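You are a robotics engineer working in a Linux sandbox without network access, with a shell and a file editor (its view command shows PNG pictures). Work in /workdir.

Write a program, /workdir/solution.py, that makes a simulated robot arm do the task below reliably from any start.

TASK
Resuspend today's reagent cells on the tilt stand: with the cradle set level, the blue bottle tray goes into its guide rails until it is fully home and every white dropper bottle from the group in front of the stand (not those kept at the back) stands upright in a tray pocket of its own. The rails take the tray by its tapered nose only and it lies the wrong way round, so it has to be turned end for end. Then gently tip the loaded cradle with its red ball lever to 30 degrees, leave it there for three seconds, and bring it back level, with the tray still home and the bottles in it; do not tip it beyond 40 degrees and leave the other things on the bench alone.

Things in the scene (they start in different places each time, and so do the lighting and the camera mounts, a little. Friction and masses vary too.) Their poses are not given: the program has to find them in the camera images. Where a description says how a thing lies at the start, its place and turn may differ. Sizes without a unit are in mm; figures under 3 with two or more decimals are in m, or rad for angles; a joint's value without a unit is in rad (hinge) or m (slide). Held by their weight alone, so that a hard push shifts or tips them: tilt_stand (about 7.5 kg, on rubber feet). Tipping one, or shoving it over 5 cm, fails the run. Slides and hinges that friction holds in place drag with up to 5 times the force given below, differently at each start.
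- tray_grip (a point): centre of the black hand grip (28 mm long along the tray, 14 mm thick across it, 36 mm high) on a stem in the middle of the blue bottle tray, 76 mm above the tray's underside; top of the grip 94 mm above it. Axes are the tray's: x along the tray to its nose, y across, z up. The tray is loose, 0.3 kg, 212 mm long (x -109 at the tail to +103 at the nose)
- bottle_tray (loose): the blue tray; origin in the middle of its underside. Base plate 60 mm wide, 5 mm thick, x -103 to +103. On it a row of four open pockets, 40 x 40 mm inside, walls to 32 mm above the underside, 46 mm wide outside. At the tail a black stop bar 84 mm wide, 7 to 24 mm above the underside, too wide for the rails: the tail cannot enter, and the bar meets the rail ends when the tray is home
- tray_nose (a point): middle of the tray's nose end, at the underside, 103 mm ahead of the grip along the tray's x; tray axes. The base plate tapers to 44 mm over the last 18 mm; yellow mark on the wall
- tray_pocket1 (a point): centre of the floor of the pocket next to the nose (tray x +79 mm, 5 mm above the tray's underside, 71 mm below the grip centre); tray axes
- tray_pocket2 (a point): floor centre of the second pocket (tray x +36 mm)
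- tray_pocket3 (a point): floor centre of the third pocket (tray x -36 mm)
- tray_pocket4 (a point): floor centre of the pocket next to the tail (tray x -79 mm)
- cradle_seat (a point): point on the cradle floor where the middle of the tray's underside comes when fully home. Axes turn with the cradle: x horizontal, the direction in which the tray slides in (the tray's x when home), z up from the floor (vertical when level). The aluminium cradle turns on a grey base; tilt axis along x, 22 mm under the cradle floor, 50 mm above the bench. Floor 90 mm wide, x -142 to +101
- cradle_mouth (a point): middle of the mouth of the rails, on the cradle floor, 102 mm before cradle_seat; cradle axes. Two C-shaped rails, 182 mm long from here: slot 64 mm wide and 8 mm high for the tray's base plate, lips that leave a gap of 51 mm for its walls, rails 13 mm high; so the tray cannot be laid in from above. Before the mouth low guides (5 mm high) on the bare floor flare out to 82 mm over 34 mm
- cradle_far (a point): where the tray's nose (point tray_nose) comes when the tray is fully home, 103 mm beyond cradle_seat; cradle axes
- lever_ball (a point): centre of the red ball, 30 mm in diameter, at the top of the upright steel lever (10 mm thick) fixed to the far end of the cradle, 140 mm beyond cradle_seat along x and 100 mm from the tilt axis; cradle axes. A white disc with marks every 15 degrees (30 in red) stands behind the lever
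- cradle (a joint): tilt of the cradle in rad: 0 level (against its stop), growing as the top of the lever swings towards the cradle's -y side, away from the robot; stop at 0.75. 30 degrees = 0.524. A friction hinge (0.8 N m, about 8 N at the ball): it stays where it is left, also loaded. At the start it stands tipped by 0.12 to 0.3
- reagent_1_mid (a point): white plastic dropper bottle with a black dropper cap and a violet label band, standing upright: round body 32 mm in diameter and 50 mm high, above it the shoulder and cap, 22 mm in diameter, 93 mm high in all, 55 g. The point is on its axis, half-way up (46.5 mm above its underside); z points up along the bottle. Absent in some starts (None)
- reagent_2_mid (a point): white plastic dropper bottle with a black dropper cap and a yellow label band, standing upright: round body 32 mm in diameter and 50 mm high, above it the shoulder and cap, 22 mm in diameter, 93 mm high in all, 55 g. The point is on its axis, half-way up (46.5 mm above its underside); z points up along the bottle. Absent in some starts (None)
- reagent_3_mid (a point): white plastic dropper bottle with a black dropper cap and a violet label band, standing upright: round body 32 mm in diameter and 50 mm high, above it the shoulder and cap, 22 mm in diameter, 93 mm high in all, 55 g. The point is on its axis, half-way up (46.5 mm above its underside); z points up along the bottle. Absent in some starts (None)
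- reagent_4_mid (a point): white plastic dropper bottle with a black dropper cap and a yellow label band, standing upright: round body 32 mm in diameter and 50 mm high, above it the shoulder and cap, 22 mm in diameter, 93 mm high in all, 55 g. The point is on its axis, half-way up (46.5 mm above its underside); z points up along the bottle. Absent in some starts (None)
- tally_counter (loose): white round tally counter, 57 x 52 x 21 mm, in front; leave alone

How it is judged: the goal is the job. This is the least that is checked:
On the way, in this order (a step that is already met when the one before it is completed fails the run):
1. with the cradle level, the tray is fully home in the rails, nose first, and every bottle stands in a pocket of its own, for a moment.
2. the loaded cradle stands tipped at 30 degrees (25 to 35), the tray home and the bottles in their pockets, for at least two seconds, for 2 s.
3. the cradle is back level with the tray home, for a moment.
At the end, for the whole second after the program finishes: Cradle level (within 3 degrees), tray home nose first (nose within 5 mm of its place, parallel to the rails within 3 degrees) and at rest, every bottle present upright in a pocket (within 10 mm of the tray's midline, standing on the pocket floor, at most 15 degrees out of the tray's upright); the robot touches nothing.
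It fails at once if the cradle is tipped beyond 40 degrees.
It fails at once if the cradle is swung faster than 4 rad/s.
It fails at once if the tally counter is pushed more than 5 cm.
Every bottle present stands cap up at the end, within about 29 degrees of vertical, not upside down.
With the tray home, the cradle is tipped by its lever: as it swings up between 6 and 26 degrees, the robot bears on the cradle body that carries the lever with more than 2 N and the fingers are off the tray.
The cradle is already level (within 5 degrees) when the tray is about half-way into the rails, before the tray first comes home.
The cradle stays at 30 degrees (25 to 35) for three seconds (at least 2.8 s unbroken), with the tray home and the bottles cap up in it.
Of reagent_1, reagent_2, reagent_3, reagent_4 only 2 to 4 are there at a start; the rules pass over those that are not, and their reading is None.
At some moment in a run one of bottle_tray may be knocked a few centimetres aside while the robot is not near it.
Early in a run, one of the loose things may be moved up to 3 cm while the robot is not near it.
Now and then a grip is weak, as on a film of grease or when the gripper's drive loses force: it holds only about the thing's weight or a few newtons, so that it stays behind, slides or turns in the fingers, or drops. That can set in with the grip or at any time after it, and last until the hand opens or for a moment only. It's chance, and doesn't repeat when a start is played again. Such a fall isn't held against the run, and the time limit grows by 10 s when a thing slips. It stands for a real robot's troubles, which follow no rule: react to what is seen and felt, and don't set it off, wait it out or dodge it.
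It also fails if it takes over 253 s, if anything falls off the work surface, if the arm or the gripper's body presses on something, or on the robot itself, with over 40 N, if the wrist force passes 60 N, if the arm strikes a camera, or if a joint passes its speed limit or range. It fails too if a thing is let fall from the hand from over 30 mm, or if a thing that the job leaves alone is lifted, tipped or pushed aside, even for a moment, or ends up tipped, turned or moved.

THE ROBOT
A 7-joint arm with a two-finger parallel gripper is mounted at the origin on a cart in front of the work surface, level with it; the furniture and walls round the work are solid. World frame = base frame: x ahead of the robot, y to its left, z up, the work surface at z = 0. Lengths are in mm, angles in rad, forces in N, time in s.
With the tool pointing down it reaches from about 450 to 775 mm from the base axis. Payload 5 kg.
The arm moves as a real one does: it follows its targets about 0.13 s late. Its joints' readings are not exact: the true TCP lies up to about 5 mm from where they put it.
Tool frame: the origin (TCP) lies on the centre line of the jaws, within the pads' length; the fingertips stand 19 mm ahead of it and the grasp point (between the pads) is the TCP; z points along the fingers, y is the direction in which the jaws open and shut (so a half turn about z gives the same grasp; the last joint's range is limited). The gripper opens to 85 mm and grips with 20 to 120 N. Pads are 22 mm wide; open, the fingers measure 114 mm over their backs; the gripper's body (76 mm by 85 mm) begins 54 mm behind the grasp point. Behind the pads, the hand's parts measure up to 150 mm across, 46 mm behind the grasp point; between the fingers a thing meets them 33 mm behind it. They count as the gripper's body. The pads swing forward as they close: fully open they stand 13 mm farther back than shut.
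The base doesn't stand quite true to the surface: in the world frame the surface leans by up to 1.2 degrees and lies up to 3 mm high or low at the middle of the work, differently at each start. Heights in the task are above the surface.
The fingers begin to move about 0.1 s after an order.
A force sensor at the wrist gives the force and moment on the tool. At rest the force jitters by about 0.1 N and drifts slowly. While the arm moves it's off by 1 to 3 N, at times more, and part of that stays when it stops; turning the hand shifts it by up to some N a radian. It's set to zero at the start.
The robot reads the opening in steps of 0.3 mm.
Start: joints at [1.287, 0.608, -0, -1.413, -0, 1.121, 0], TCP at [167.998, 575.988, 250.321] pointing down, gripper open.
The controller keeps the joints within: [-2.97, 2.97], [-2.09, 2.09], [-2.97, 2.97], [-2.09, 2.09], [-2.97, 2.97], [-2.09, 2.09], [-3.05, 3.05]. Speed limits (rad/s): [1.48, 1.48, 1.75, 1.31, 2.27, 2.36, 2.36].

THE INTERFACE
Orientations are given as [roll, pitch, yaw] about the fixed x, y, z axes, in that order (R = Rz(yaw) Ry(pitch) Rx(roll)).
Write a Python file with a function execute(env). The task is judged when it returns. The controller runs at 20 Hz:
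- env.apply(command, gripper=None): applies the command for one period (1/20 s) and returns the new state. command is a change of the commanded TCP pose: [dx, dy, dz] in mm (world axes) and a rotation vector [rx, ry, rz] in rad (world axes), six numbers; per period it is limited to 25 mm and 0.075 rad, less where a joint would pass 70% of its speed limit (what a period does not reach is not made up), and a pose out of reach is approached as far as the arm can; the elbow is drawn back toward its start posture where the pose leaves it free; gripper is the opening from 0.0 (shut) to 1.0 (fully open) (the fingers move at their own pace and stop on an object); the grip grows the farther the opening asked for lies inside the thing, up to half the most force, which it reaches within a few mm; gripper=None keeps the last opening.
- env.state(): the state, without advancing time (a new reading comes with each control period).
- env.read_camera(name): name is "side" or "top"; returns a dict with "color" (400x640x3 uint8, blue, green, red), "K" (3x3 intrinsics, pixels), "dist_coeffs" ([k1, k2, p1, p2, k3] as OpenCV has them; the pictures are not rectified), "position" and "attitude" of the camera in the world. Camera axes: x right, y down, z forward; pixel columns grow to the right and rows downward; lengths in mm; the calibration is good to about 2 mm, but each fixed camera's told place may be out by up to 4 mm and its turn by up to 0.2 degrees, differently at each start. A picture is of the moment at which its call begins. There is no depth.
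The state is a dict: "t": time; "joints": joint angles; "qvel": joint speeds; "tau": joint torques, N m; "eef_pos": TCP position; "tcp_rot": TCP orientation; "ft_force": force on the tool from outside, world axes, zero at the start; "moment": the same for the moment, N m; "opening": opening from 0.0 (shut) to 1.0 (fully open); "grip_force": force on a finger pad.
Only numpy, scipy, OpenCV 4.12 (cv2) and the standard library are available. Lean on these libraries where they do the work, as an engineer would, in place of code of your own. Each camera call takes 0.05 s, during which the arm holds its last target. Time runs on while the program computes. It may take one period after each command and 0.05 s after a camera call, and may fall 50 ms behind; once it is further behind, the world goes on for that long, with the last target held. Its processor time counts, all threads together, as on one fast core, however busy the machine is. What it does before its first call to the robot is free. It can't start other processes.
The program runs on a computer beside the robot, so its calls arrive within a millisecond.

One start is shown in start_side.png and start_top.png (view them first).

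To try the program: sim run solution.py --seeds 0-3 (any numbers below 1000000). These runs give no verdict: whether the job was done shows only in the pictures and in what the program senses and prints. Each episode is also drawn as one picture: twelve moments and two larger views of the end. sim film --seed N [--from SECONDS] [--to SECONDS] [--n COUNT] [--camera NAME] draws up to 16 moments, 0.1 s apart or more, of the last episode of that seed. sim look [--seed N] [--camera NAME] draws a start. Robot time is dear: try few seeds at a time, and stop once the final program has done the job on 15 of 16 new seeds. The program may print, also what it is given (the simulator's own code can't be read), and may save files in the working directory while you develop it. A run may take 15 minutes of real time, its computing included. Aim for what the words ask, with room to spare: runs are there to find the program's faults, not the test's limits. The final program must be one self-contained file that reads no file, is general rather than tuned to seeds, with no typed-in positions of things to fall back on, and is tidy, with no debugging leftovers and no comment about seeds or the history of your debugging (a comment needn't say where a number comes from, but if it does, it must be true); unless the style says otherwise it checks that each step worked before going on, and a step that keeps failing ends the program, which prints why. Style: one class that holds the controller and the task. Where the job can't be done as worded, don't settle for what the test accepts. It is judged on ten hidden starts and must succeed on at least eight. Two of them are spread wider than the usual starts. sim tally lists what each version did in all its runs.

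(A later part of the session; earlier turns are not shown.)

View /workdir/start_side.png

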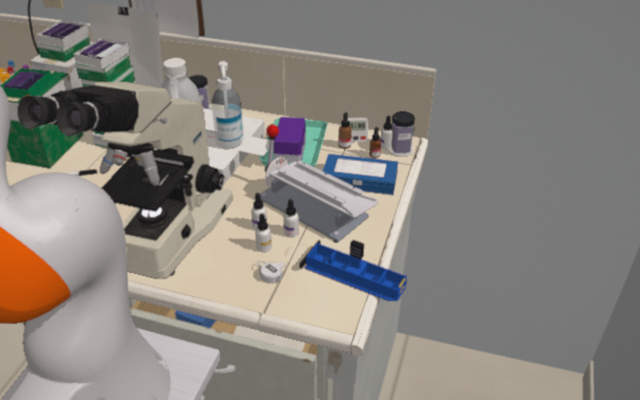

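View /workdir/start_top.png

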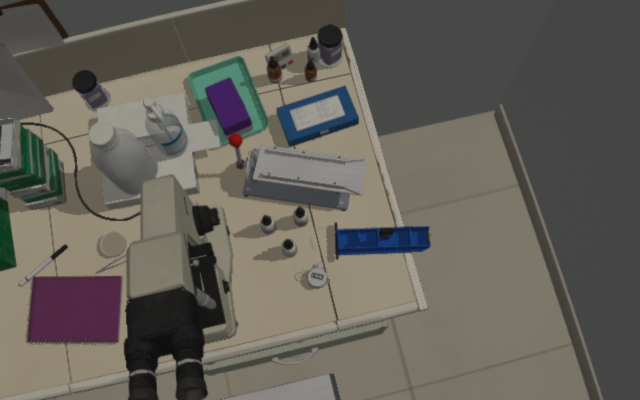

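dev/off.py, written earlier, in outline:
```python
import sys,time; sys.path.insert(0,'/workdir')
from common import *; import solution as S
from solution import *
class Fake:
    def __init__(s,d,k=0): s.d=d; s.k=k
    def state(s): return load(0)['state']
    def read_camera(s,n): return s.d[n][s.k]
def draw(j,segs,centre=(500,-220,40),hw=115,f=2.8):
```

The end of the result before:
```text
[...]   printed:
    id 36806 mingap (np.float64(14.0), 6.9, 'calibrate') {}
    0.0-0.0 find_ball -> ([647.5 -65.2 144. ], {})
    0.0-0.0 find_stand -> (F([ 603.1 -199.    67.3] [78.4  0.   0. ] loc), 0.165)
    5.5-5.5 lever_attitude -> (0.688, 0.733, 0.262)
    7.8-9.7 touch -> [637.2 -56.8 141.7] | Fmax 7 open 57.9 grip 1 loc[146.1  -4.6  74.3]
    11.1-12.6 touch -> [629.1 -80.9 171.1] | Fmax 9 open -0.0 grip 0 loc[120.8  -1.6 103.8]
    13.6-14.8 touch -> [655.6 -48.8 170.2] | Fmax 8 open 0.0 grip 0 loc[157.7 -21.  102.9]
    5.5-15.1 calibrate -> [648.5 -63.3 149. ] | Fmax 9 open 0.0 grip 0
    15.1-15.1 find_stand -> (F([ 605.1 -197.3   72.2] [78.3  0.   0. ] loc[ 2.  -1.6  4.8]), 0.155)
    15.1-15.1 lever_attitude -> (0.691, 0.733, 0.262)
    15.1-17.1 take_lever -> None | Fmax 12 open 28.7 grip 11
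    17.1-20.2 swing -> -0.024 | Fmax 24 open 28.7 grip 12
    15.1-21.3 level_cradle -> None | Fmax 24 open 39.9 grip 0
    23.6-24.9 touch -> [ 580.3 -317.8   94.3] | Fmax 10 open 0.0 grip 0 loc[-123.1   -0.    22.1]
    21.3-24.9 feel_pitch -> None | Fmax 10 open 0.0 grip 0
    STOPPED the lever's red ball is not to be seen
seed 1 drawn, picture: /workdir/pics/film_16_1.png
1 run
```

```bash
cd /workdir/dev; cat > lg.py <<'E'
import sys; from off import *
def run(k): return pickle.load(open(f'/workdir/data/r{k}.pkl','rb'))
def job(d,t):
    v={}
    for tt,n,r in d['shots']:
        if tt<=t+.01: v[n]=[r]
    j=TiltStandJob(Fake(v)); j.trim=d['trim']; j.stand=d['stand']; j.pitch=d['pitch']; j.backdrop=d['backdrop']; j.look(); return j
if __name__=='__main__':
    d=run(sys.argv[1]); a,b=map(float,sys.argv[2:4]); st=int(sys.argv[4]) if len(sys.argv)>4 else 1
    R=d['stand'][1]
    for l in [l for l in d['log'] if a<=l['t']<=b][::st]:
        print(f"{l['t']:.2f} {l['tag'][:8]}",to_local(d['stand'],l['eef_pos']),'err',R.inv().apply(l['cmd']-l['eef_pos']),'F',R.inv().apply(l['ft_force']),'M',(R.inv().apply(l['moment'])*1000).round().astype(int),f"{l['opening']*85:.1f} {l['grip_force']:.0f}")
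E
python3 lg.py 36806 6.5 21 2; python3 - <<'E'
from lg import *
d=run(36806); j=job(d,30)
cv2.imwrite('/workdir/pics/a.png',np.hstack([j.views[n]['color'] for n in CAMERAS]))
for l in d['log'][::12]: print(round(l['t'],1),l['tag'],round(j.eyepiece_gap(l['joints'])),l['joints'].round(2).tolist())
E
```

View /workdir/pics/a.png

```text
6.50 calibrat [ 81.6  -4.6 150.2] err [ 32.6  -6.5 -10.7] F [ 0.3 -0.5 -1.4] M [457 542  11] 57.9 0
6.60 calibrat [108.1 -10.  141.5] err [23.5 -3.9 -7.7] F [ 1.6 -0.  -1.7] M [458 530  33] 57.9 0
6.70 calibrat [126.7 -13.  135.5] err [11.3 -1.8 -3.7] F [ 0.2  0.8 -0.7] M [456 503  53] 57.9 0
6.80 calibrat [135.3 -14.2 132.5] err [ 2.6 -0.5 -2.8] F [ 1.5  0.2 -1.2] M [456 529  32] 57.9 0
6.90 calibrat [137.4 -14.7 129.8] err [ 0.5 -0.1 -5.6] F [ 0.1  0.2 -0.2] M [458 557  27] 57.9 0
7.00 calibrat [137.8 -14.8 124.8] err [ 0.1  0.  -8.6] F [-0.2  0.1  0.3] M [449 555  -2] 57.9 0
7.10 calibrat [137.9 -14.8 117.4] err [  0.    0.1 -10.6] F [-0.1  0.9  0.3] M [447 572   2] 57.9 0
7.20 calibrat [137.9 -14.8 108.4] err [  0.    0.1 -11.5] F [-0.3  0.8 -0.4] M [461 574   7] 57.9 0
7.30 calibrat [137.9 -14.8  98.7] err [  0.    0.1 -11.3] F [-0.9  0.4 -1. ] M [467 580  14] 57.9 0
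7.40 calibrat [137.9 -14.8  89.3] err [ 0.   0.  -9.9] F [-0.5  0.3 -0.7] M [468 594  14] 57.9 0
7.50 calibrat [137.9 -14.8  81.3] err [ 0.   0.  -7.4] F [-0.2  0.3 -0. ] M [464 597  13] 57.9 0
7.60 calibrat [137.9 -14.7  75.4] err [ 0.  -0.1 -3.6] F [-0.   0.3 -1.3] M [485 604  17] 57.9 0
7.70 calibrat [137.9 -14.7  72.6] err [ 0.  -0.1 -0.8] F [-0.3  0.  -0.6] M [467 594  17] 57.9 0
7.80 touch [138.  -14.7  72. ] err [ 0.2  0.4 -0.2] F [-0.3  0.   0.3] M [454 583  -6] 57.9 0
7.90 touch [138.1 -14.4  71.8] err [ 0.4  0.8 -0.2] F [-0.3 -0.  -0.1] M [463 589   2] 57.9 0
8.00 touch [138.5 -13.7  71.6] err [ 0.5  0.9 -0.2] F [-0.2 -0.1  0.2] M [461 567  -5] 57.9 0
8.10 touch [138.9 -13.   71.4] err [ 0.5  0.9 -0.2] F [-0.3  0.2  0.1] M [469 576   8] 57.9 0
8.20 touch [139.3 -12.2  71.3] err [ 0.5  0.9 -0.2] F [ 0.2  0.  -0.3] M [454 577   8] 57.9 0
8.30 touch [139.7 -11.4  71.1] err [ 0.5  0.9 -0.2] F [-0.2  0.5  0.1] M [466 584   8] 57.9 0
8.40 touch [140.1 -10.6  71. ] err [ 0.5  0.9 -0.2] F [-0.2  0.2 -0.1] M [466 578   8] 57.9 0
8.50 touch [140.6  -9.8  70.8] err [ 0.5  0.9 -0.2] F [-0.2  0.1 -0.2] M [467 577   7] 57.9 0
8.60 touch [141.   -9.   70.7] err [ 0.5  0.9 -0.2] F [ 0.1  0.6 -0.4] M [462 595  10] 57.9 0
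8.70 touch [141.4  -8.3  70.5] err [ 0.5  0.9 -0.2] F [-0.3  0.5 -0.4] M [451 592  16] 57.9 0
8.80 touch [141.8  -7.5  70.3] err [ 0.5  0.9 -0.2] F [-0.1  0.4 -0.5] M [455 579  20] 57.9 0
8.90 touch [142.2  -6.7  70.2] err [ 0.5  0.9 -0.2] F [-0.3  0.5 -0.1] M [455 577  17] 57.9 0
9.00 touch [142.6  -5.9  70. ] err [ 0.5  0.9 -0.2] F [-0.2  0.4 -0.4] M [459 577   8] 57.9 0
9.10 touch [143.   -5.1  69.9] err [ 0.5  0.9 -0.2] F [-0.5  0.2 -0.5] M [454 578  10] 57.9 0
9.20 touch [143.4  -4.3  69.7] err [ 0.5  0.9 -0.2] F [-0.3  0.1  0. ] M [455 572   1] 57.9 0
9.30 touch [143.8  -3.5  69.6] err [ 0.5  0.9 -0.2] F [ 0.2  0.3 -0.3] M [457 574  16] 57.9 0
9.40 touch [144.   -3.   69.5] err [ 0.7  1.2 -0.3] F [-1.4 -4.8 -0. ] M [-315  715 -623] 57.9 3
9.50 touch [144.   -3.   69.5] err [-0.1 -0.3  0. ] F [-0.8 -5.1 -0.7] M [-255  709 -557] 57.9 2
9.60 touch [143.9  -3.2  69.6] err [ 0. -0. -0.] F [-0.1 -1.8 -0.4] M [ 211  613 -180] 57.9 1
9.70 calibrat [143.9  -3.3  69.6] err [-0.4  0.1  0.5] F [ 0.1 -1.2 -0.4] M [ 280  603 -127] 57.9 1
9.80 calibrat [143.3  -3.1  70.4] err [-3.   0.6  3.6] F [-0.   0.6 -0.4] M [455 567  27] 57.9 0
9.90 calibrat [140.5  -2.4  73.7] err [-5.6  1.2  6.7] F [ 0.2  0.6 -1.2] M [466 596  27] 57.9 0
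10.00 calibrat [135.6  -1.3  79.5] err [-7.2  1.7  8.7] F [ 0.5 -0.2 -1. ] M [473 592  10] 57.9 0
10.10 calibrat [129.6   0.2  86.8] err [-7.5  2.   9.1] F [ 0.  -0.3 -0.5] M [452 586  10] 57.9 0
10.20 calibrat [123.4   1.7  94.4] err [-6.6  1.8  8. ] F [-0.1  0.1  0.2] M [460 590   4] 57.9 0
10.30 calibrat [118.1   3.1 100.9] err [-4.4  1.3  5.4] F [-0.7 -0.5  0. ] M [455 600   1] 57.9 0
10.40 calibrat [114.7   4.  105. ] err [-1.4  0.5  1.8] F [-0.6  0.2  0.1] M [452 582   4] 57.9 0
10.50 calibrat [113.5   4.4 106.4] err [-0.3  0.2  0.4] F [ 0.2 -0.  -0.1] M [463 590   8] 52.0 0
10.60 calibrat [113.3   4.5 106.7] err [-0.   0.1  0.1] F [ 0.2 -0.1 -0.5] M [461 593  17] 37.2 0
10.70 calibrat [113.3   4.5 106.8] err [-0.  0.  0.] F [ 0.2  0.1 -0.4] M [458 597  16] 22.5 0
10.80 calibrat [113.3   4.5 106.8] err [-0.  0.  0.] F [ 0.1  0.2 -0.4] M [471 589  14] 7.4 0
10.90 calibrat [113.3   4.5 106.8] err [ 0.  0. -0.] F [ 0.1  0.  -0.4] M [454 589  -3] 0.0 0
11.00 calibrat [113.3   4.5 106.8] err [-0.  0. -0.] F [-0.   0.1 -0.5] M [466 585  19] 0.0 0
11.10 touch [113.3   4.5 106.8] err [ 0.2 -0.2 -0.3] F [ 0.1  0.1 -0.3] M [463 585  11] 0.0 0
11.20 touch [113.5   4.4 106.5] err [ 0.5 -0.4 -0.7] F [-0.1  0.1 -0.2] M [469 585   3] 0.0 0
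11.30 touch [113.9   4.  105.9] err [ 0.5 -0.4 -0.8] F [-0.3  0.3 -0.6] M [468 596   9] 0.0 0
11.40 touch [114.3   3.7 105.3] err [ 0.6 -0.4 -0.8] F [-0.2 -0.  -0.4] M [456 587   7] 0.0 0
11.50 touch [114.8   3.3 104.6] err [ 0.6 -0.4 -0.8] F [-0.4  0.  -0.4] M [466 584  12] 0.0 0
11.60 touch [115.3   2.9 103.9] err [ 0.6 -0.4 -0.8] F [-0.1  0.3 -0.4] M [466 590  -3] 0.0 0
11.70 touch [115.7   2.5 103.3] err [ 0.6 -0.5 -0.8] F [-0.6  0.4 -0.7] M [471 583   5] 0.0 0
11.80 touch [116.2   2.2 102.6] err [ 0.6 -0.5 -0.8] F [-0.4  0.5 -0.6] M [464 593  15] 0.0 0
11.90 touch [116.7   1.8 101.9] err [ 0.6 -0.4 -0.8] F [-0.3  0.3 -0.3] M [466 590   8] 0.0 0
12.00 touch [117.2   1.4 101.3] err [ 0.6 -0.5 -0.8] F [-0.8 -0.1 -0.6] M [457 579   2] 0.0 0
12.10 touch [117.6   1.  100.6] err [ 0.6 -0.4 -0.8] F [-0.3  0.1 -0.6] M [466 576   5] 0.0 0
12.20 touch [118.1   0.6  99.9] err [ 0.6 -0.4 -0.8] F [-0.1  0.3 -0.4] M [457 578  -1] 0.0 0
12.30 touch [118.6   0.3  99.3] err [ 0.6 -0.5 -0.8] F [-0.1  0.3  0.2] M [448 585   9] 0.0 0
12.40 touch [118.9  -0.1  98.7] err [-0.3  0.3  0.5] F [-4.4  4.3  6.8] M [463 382 121] -0.0 5
12.50 touch [118.8   0.   98.9] err [-0.1  0.2  0.2] F [-1.   1.6  1.5] M [500 532  64] -0.0 1
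12.60 touch [118.7   0.2  99.1] err [-0.  0.  0.] F [-0.3  0.5  0.3] M [467 588  16] -0.0 0
12.70 calibrat [119.1   0.1  99.6] err [ 3.3 -1.   4.4] F [-0.8  0.9 -0.5] M [492 624  17] 0.0 0
12.80 calibrat [122.3  -0.8 103.9] err [ 8.4 -2.3 10.7] F [-1.2  0.4 -1.6] M [501 661  -3] 0.0 0
12.90 calibrat [129.3  -2.8 113. ] err [ 9.6 -2.5 12.3] F [ 0.3 -1.  -0.7] M [466 612   6] 0.0 0
13.00 calibrat [137.   -4.9 122.7] err [ 5.8 -1.4  7.3] F [-0.4 -0.1  1.3] M [430 529  13] 0.0 0
13.10 calibrat [141.7  -6.4 127.8] err [ 4.7 -3.  -3. ] F [-0.   1.   1.5] M [432 534  12] 0.0 0
13.20 calibrat [146.   -9.5 124.4] err [  8.   -6.1 -10.6] F [-0.8  1.2  1.5] M [466 582  17] 0.0 0
13.30 calibrat [152.6 -14.7 115.6] err [  7.8  -5.9 -10.8] F [ 0.7  0.  -0.3] M [454 576   8] 0.0 0
13.40 calibrat [158.6 -19.1 107.5] err [ 2.9 -2.4 -4.2] F [ 0.2 -0.4 -1.6] M [459 584   5] 0.0 0
13.50 calibrat [160.9 -20.8 104.2] err [ 0.6 -0.6 -0.9] F [ 0.4  0.3 -0.5] M [457 587   5] 0.0 0
13.60 touch [161.3 -21.3 103.5] err [-0.2 -0.  -0.5] F [-0.1  0.1 -0.3] M [461 589  12] 0.0 0
13.70 touch [161.2 -21.3 103.1] err [-0.7  0.2 -0.6] F [-0.1  0.3 -0.7] M [471 580   0] 0.0 0
13.80 touch [160.6 -21.1 102.5] err [-0.8  0.3 -0.7] F [-0.1 -0.  -0.7] M [472 585   5] 0.0 0
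13.90 touch [160.  -20.9 102. ] err [-0.8  0.3 -0.7] F [ 0.2  0.4 -0.7] M [467 592   1] 0.0 0
14.00 touch [159.3 -20.7 101.4] err [-0.8  0.3 -0.7] F [-0.   0.2 -0.4] M [464 591   5] 0.0 0
14.10 touch [158.7 -20.5 100.8] err [-0.8  0.3 -0.7] F [ 0.1  0.6 -0.3] M [464 573  11] 0.0 0
14.20 touch [158.  -20.2 100.2] err [-0.8  0.3 -0.7] F [ 0.2  0.  -0.1] M [468 586  12] 0.0 0
14.30 touch [157.4 -20.   99.6] err [-0.8  0.3 -0.7] F [-0.1  0.4 -0.4] M [462 580   7] 0.0 0
14.40 touch [156.7 -19.8  99.1] err [-0.8  0.3 -0.7] F [-0.1  0.6 -0.3] M [454 581  18] 0.0 0
14.50 touch [156.1 -19.6  98.5] err [-0.8  0.3 -0.7] F [ 0.2  0.8 -0.9] M [458 591  10] 0.0 0
14.60 touch [155.6 -19.4  98.1] err [-1.   0.3 -0.8] F [ 4.  -1.4  3.8] M [-176 -444  161] 0.0 3
14.70 touch [155.7 -19.4  98.1] err [ 0.2 -0.1  0.2] F [ 3.3 -1.4  3.4] M [ -90 -289  122] 0.0 3
14.80 touch [155.8 -19.5  98.2] err [0. 0. 0.] F [ 0.8 -0.1  0.4] M [320 403  32] 0.0 1
14.90 calibrat [155.9 -19.5  98.3] err [ 1.1 -0.4  1. ] F [ 0.1  0.3 -0.3] M [407 539  18] 0.0 0
15.00 calibrat [157.3 -20.   99.6] err [ 5.5 -1.9  5. ] F [-1.6  0.1 -0.9] M [499 650 -13] 0.0 0
15.10 calibrat [161.8 -21.6 103.6] err [ 4.9 -1.6  4.3] F [-1.1  0.4  0.4] M [446 558   6] 0.0 0
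15.20 take_lev [165.1 -22.6 107.3] err [-3.3  1.   5.5] F [ 1.2 -0.3 -1.6] M [448 536  38] 0.0 0
15.30 take_lev [161.7 -21.3 112.6] err [-10.5   3.5  10.9] F [ 1.4  0.4 -1.9] M [470 562  25] 13.3 0
15.40 take_lev [152.8 -18.2 122. ] err [-12.1   4.5  12.3] F [ 0.1 -0.1 -0.2] M [458 579   9] 28.1 0
15.50 take_lev [143.1 -14.8 131.8] err [-7.1  2.9  7.4] F [-1.2  0.1  0.3] M [452 595  -9] 41.4 0
15.60 take_lev [137.7 -12.8 137.3] err [-1.7  0.9  1.8] F [-1.5  0.9  0.3] M [448 594  -9] 42.0 0
15.70 take_lev [136.3 -12.2 138.8] err [-0.3  0.3  0.4] F [-0.7  0.6 -0.5] M [462 587  18] 42.0 0
15.80 take_lev [136.1 -12.  138.9] err [-0.   0.1 -1.5] F [-0.1  0.5 -0.4] M [448 581  20] 42.0 0
15.90 take_lev [136.  -12.  137.4] err [-0.   0.1 -4.5] F [-0.1  0.6 -0.5] M [462 579  16] 42.0 0
16.00 take_lev [136.  -12.  133.3] err [-0.   0.1 -7.2] F [-0.8  0.1  0.4] M [449 560  -4] 42.0 0
16.10 take_lev [136.  -12.  127.1] err [ 0.   0.1 -9. ] F [-0.8  0.5 -0.1] M [452 564   4] 42.0 0
16.20 take_lev [136.  -12.  119.4] err [ 0.   0.  -9.9] F [-0.1  1.  -0. ] M [460 568   4] 42.0 0
16.30 take_lev [136.  -12.  111.1] err [  0.   0. -10.] F [ 0.4  0.4 -0.3] M [459 581  15] 42.0 0
16.40 take_lev [136.  -11.9 102.7] err [ 0.   0.  -9.2] F [-0.1  0.4 -0.4] M [459 594  19] 42.0 0
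16.50 take_lev [136.  -11.9  95.2] err [ 0.   0.  -7.4] F [-0.3  0.5 -0.9] M [467 603  23] 42.0 0
16.60 take_lev [136.  -11.9  89.3] err [ 0.  -0.  -4.7] F [-0.   0.5 -0.9] M [463 597   9] 42.0 0
16.70 take_lev [136.  -11.9  85.7] err [ 0.  -0.  -1.5] F [-0.4  0.7 -0.7] M [477 600   7] 42.0 0
16.80 take_lev [136.  -11.9  84.5] err [-0.  -0.  -0.3] F [-0.5  0.4 -0.5] M [467 590   3] 42.0 0
16.90 take_lev [136.  -11.9  84.2] err [-0.  -0.  -0.1] F [-0.2  0.2 -0.4] M [457 585   3] 36.1 0
17.00 take_lev [135.7 -12.3  84.3] err [ 0.3  0.3 -0.2] F [-2.9 -2.5  3.1] M [-340  662 -561] 28.7 11
17.10 take_lev [135.7 -12.4  84.4] err [ 0.3  0.3 -0.2] F [-2.8 -1.9  3. ] M [-261  631 -484] 28.7 11
17.20 swing [135.6 -12.4  84.4] err [ 0.3  0.6 -0.1] F [-2.8 -1.8  2.9] M [-199  616 -446] 28.7 11
17.30 swing [135.6 -12.2  84.4] err [ 0.3  1.  -0.1] F [-1.2 -5.4  0.3] M [-565  653 -724] 28.7 11
17.40 swing [135.5 -11.9  84.6] err [ 0.4  1.3 -0.1] F [  0.6 -10.1  -3.1] M [ -979   725 -1026] 28.7 11
17.50 swing [135.5 -11.3  84.7] err [ 0.4  1.3 -0.1] F [  1.  -10.7  -3.4] M [-1087   748 -1061] 28.7 11
17.60 swing [135.5 -10.8  84.8] err [ 0.4  1.4 -0.2] F [  1.  -11.   -2.3] M [-1196   688 -1097] 28.7 11
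17.70 swing [135.5 -10.2  84.9] err [ 0.4  1.7 -0.2] F [  1.3 -11.2  -2.2] M [-1332   642 -1123] 28.7 11
17.80 swing [135.5  -9.3  85.1] err [ 0.4  2.1 -0.2] F [  1.2 -11.2  -0.2] M [-1504   501 -1137] 28.7 12
17.90 swing [135.5  -8.3  85.3] err [ 0.4  2.4 -0.2] F [  1.2 -12.1   0.8] M [-1712   395 -1201] 28.7 12
18.00 swing [135.5  -7.   85.5] err [ 0.4  2.3 -0.3] F [  0.8 -12.    2.7] M [-1921   215 -1230] 28.7 12
18.10 swing [135.5  -5.9  85.7] err [ 0.4  2.1 -0.4] F [  0.7 -12.5   4. ] M [-2052    74 -1234] 28.7 12
18.20 swing [135.5  -5.   85.8] err [ 0.4  1.8 -0.4] F [  0.2 -12.6   4.7] M [-2098    57 -1251] 28.7 12
18.30 swing [135.5  -4.3  86. ] err [ 0.4  1.7 -0.4] F [  0.3 -12.5   4.7] M [-2100    40 -1259] 28.7 12
18.40 swing [135.5  -3.7  86.1] err [ 0.4  1.7 -0.4] F [  0.2 -12.6   4. ] M [-2091   111 -1258] 28.7 12
18.50 swing [135.5  -3.1  86.3] err [ 0.4  1.7 -0.5] F [  0.1 -11.9   4.4] M [-2073   107 -1252] 28.7 12
18.60 swing [135.5  -2.5  86.4] err [ 0.4  1.7 -0.5] F [  0.2 -11.8   4.5] M [-2080    51 -1241] 28.7 12
18.70 swing [135.5  -1.9  86.5] err [ 0.4  1.7 -0.5] F [  0.3 -12.5   4.1] M [-2073   133 -1253] 28.7 12
18.80 swing [135.5  -1.3  86.6] err [ 0.4  1.7 -0.5] F [  0.1 -12.4   4.2] M [-2074    76 -1243] 28.7 12
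18.90 swing [135.5  -0.7  86.7] err [ 0.4  1.7 -0.5] F [ -0.3 -12.5   4.4] M [-2092    80 -1253] 28.7 12
19.00 swing [135.5  -0.1  86.8] err [ 0.4  1.7 -0.5] F [ -0.2 -12.3   4.3] M [-2088    86 -1270] 28.7 12
19.10 swing [135.5   0.5  86.9] err [ 0.4  1.7 -0.5] F [ -0.1 -12.1   4.8] M [-2100    43 -1253] 28.7 12
19.20 swing [135.5   1.1  87. ] err [ 0.4  1.7 -0.5] F [ -0.2 -12.2   4.6] M [-2115   100 -1266] 28.7 12
19.30 swing [135.5   1.7  87. ] err [ 0.4  1.7 -0.5] F [ -0.2 -12.3   4.7] M [-2113    51 -1271] 28.7 12
19.40 swing [135.5   2.3  87.1] err [ 0.4  1.7 -0.5] F [ -0.3 -12.8   4.4] M [-2129    70 -1266] 28.7 12
19.50 swing [135.5   2.9  87.2] err [ 0.4  1.7 -0.5] F [ -0.2 -12.2   5. ] M [-2119    80 -1273] 28.7 12
19.60 swing [135.5   3.4  87.3] err [ 0.4  1.8 -0.5] F [  0.3 -14.3   4.9] M [-2406   -35 -1414] 28.7 12
19.70 swing [135.4   3.8  87.4] err [ 0.5  2.  -0.6] F [  2.1 -19.9   1.9] M [-2996   -62 -1815] 28.7 12
19.80 swing [135.4   4.1  87.5] err [ 0.6  1.3 -0.7] F [  3.2 -23.7  -0.5] M [-3310   -20 -2047] 28.7 12
19.90 swing [135.4   3.9  87.5] err [ 0.7  1.  -0.7] F [  2.1 -21.1  -0.1] M [-3000   108 -1924] 28.7 12
20.00 swing [135.6   3.7  87.5] err [ 0.6  0.8 -0.6] F [  0.8 -16.6   2.2] M [-2497   109 -1602] 28.7 12
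20.10 swing [135.6   3.5  87.4] err [ 0.6  0.7 -0.6] F [ -1.2 -12.3   3.8] M [-2007   206 -1314] 28.7 12
20.20 swing [135.6   3.3  87.4] err [ 0.5  0.7 -0.5] F [-2.3 -9.1  5.5] M [-1611   297 -1105] 28.7 12
20.30 level_cr [135.6   3.2  87.4] err [ 0.6  0.8 -0.5] F [-3.6 -7.2  5.3] M [-1342   425  -996] 28.7 12
20.40 level_cr [136.1   4.   87. ] err [ 0.  0. -0.] F [-0.2  0.5 -0.8] M [471 582  20] 39.6 0
20.50 level_cr [136.1   4.   86.9] err [-0. -0. -0.] F [-0.1  0.2 -0.7] M [458 594  -5] 39.9 0
20.60 level_cr [136.2   4.   86.9] err [-0. -0. -0.] F [ 0.   0.4 -0.6] M [455 585   7] 39.9 0
20.70 level_cr [136.2   4.   87.2] err [-0. -0.  3.] F [-0.1  0.1 -0.9] M [466 604   7] 39.9 0
20.80 level_cr [136.2   4.1  90.4] err [-0.1 -0.1  8.5] F [-0.8  0.1 -1.5] M [476 617  -2] 39.9 0
20.90 level_cr [136.1   4.1  97.9] err [ 0.  -0.1 12.7] F [-1.4  0.4 -1.7] M [479 612   6] 39.9 0
21.00 level_cr [136.1   4.  108.7] err [ 0.1  0.  14.7] F [ 0.3  0.4 -0.8] M [460 588   7] 39.9 0
0.1  76 [1.29, 0.61, -0.0, -1.41, 0.0, 1.12, -0.0]
0.8  81 [1.29, 0.41, 0.0, -1.4, 0.0, 1.33, 0.0]
1.4  88 [1.29, 0.25, -0.0, -1.25, 0.0, 1.65, -0.0]
1.9  83 [1.16, 0.24, -0.06, -1.24, 0.01, 1.65, -0.12]
2.5  71 [0.84, 0.25, -0.2, -1.24, 0.05, 1.65, -0.42]
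3.1  57 [0.41, 0.25, -0.34, -1.24, 0.08, 1.66, -0.78]
3.8  47 [0.0, 0.26, -0.43, -1.24, 0.11, 1.66, -1.1]
4.3  42 [-0.26, 0.26, -0.43, -1.24, 0.11, 1.66, -1.27]
5.0  39 [-0.43, 0.27, -0.34, -1.42, 0.31, 1.43, -1.4]
5.5  29 [-0.75, 0.47, -0.14, -1.65, 0.83, 1.12, -1.89]
6.2 calibrate 25 [-0.7, 0.54, 0.03, -1.69, 0.89, 0.92, -1.97]
6.8 calibrate 14 [-0.53, 0.65, 0.23, -1.71, 0.94, 0.62, -2.06]
7.3 calibrate 14 [-0.58, 0.74, 0.31, -1.72, 0.96, 0.53, -2.14]
8.0 touch 16 [-0.62, 0.79, 0.36, -1.72, 0.95, 0.48, -2.17]
8.6 touch 18 [-0.64, 0.79, 0.4, -1.74, 0.92, 0.45, -2.16]
9.2 touch 20 [-0.67, 0.79, 0.44, -1.75, 0.9, 0.43, -2.14]
9.8 calibrate 21 [-0.69, 0.8, 0.47, -1.76, 0.86, 0.41, -2.12]
10.3 calibrate 24 [-0.74, 0.72, 0.46, -1.76, 0.81, 0.5, -2.07]
10.9 calibrate 25 [-0.75, 0.72, 0.47, -1.76, 0.79, 0.5, -2.05]
11.6 touch 25 [-0.76, 0.73, 0.48, -1.76, 0.77, 0.49, -2.04]
12.2 touch 25 [-0.76, 0.74, 0.5, -1.76, 0.76, 0.48, -2.03]
12.8 calibrate 25 [-0.76, 0.75, 0.51, -1.75, 0.74, 0.47, -2.01]
13.3 calibrate 20 [-0.68, 0.74, 0.5, -1.72, 0.72, 0.45, -1.92]
13.9 touch 20 [-0.68, 0.77, 0.51, -1.71, 0.7, 0.43, -1.92]
14.6 touch 21 [-0.7, 0.78, 0.53, -1.71, 0.68, 0.42, -1.91]
15.2 take_lever 21 [-0.68, 0.77, 0.53, -1.7, 0.67, 0.42, -1.88]
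15.8 take_lever 24 [-0.74, 0.7, 0.53, -1.72, 0.65, 0.51, -1.86]
16.4 take_lever 25 [-0.76, 0.76, 0.55, -1.72, 0.65, 0.45, -1.91]
16.9 take_lever 26 [-0.77, 0.81, 0.57, -1.73, 0.64, 0.41, -1.94]
17.6 swing 27 [-0.78, 0.81, 0.58, -1.73, 0.63, 0.4, -1.93]
18.1 swing 27 [-0.8, 0.81, 0.6, -1.75, 0.62, 0.39, -1.93]
18.8 swing 28 [-0.81, 0.81, 0.61, -1.76, 0.61, 0.39, -1.92]
19.4 swing 29 [-0.82, 0.8, 0.63, -1.77, 0.6, 0.38, -1.92]
19.9 swing 29 [-0.83, 0.8, 0.64, -1.78, 0.6, 0.37, -1.91]
20.6 level_cradle 29 [-0.83, 0.81, 0.64, -1.78, 0.58, 0.38, -1.9]
21.1 level_cradle 28 [-0.82, 0.72, 0.63, -1.77, 0.58, 0.45, -1.84]
21.8 feel_pitch 28 [-0.81, 0.72, 0.55, -1.66, 0.5, 0.64, -1.81]
22.4 feel_pitch 29 [-0.8, 0.9, 0.37, -1.24, 0.25, 1.13, -1.92]
22.9 feel_pitch 32 [-0.81, 1.0, 0.29, -1.06, 0.16, 1.29, -2.04]
23.6 feel_pitch 33 [-0.79, 1.07, 0.27, -1.07, 0.17, 1.22, -2.08]
24.1 touch 33 [-0.79, 1.07, 0.25, -1.07, 0.19, 1.21, -2.09]
24.8 touch 33 [-0.78, 1.08, 0.24, -1.07, 0.2, 1.2, -2.1]
25.4  30 [-0.78, 1.01, 0.23, -1.06, 0.21, 1.27, -2.08]
25.9  30 [-0.81, 0.91, 0.21, -1.05, 0.24, 1.37, -2.03]
26.6  41 [-1.08, 0.78, 0.13, -1.21, 0.35, 1.28, -1.94]
27.1  47 [-1.31, 0.68, 0.06, -1.34, 0.43, 1.21, -1.86]
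[ WARN:0@0.476] global loadsave.cpp:1063 imwrite_ Unsupported depth image for selected encoder is fallbacked to CV_8U.
```

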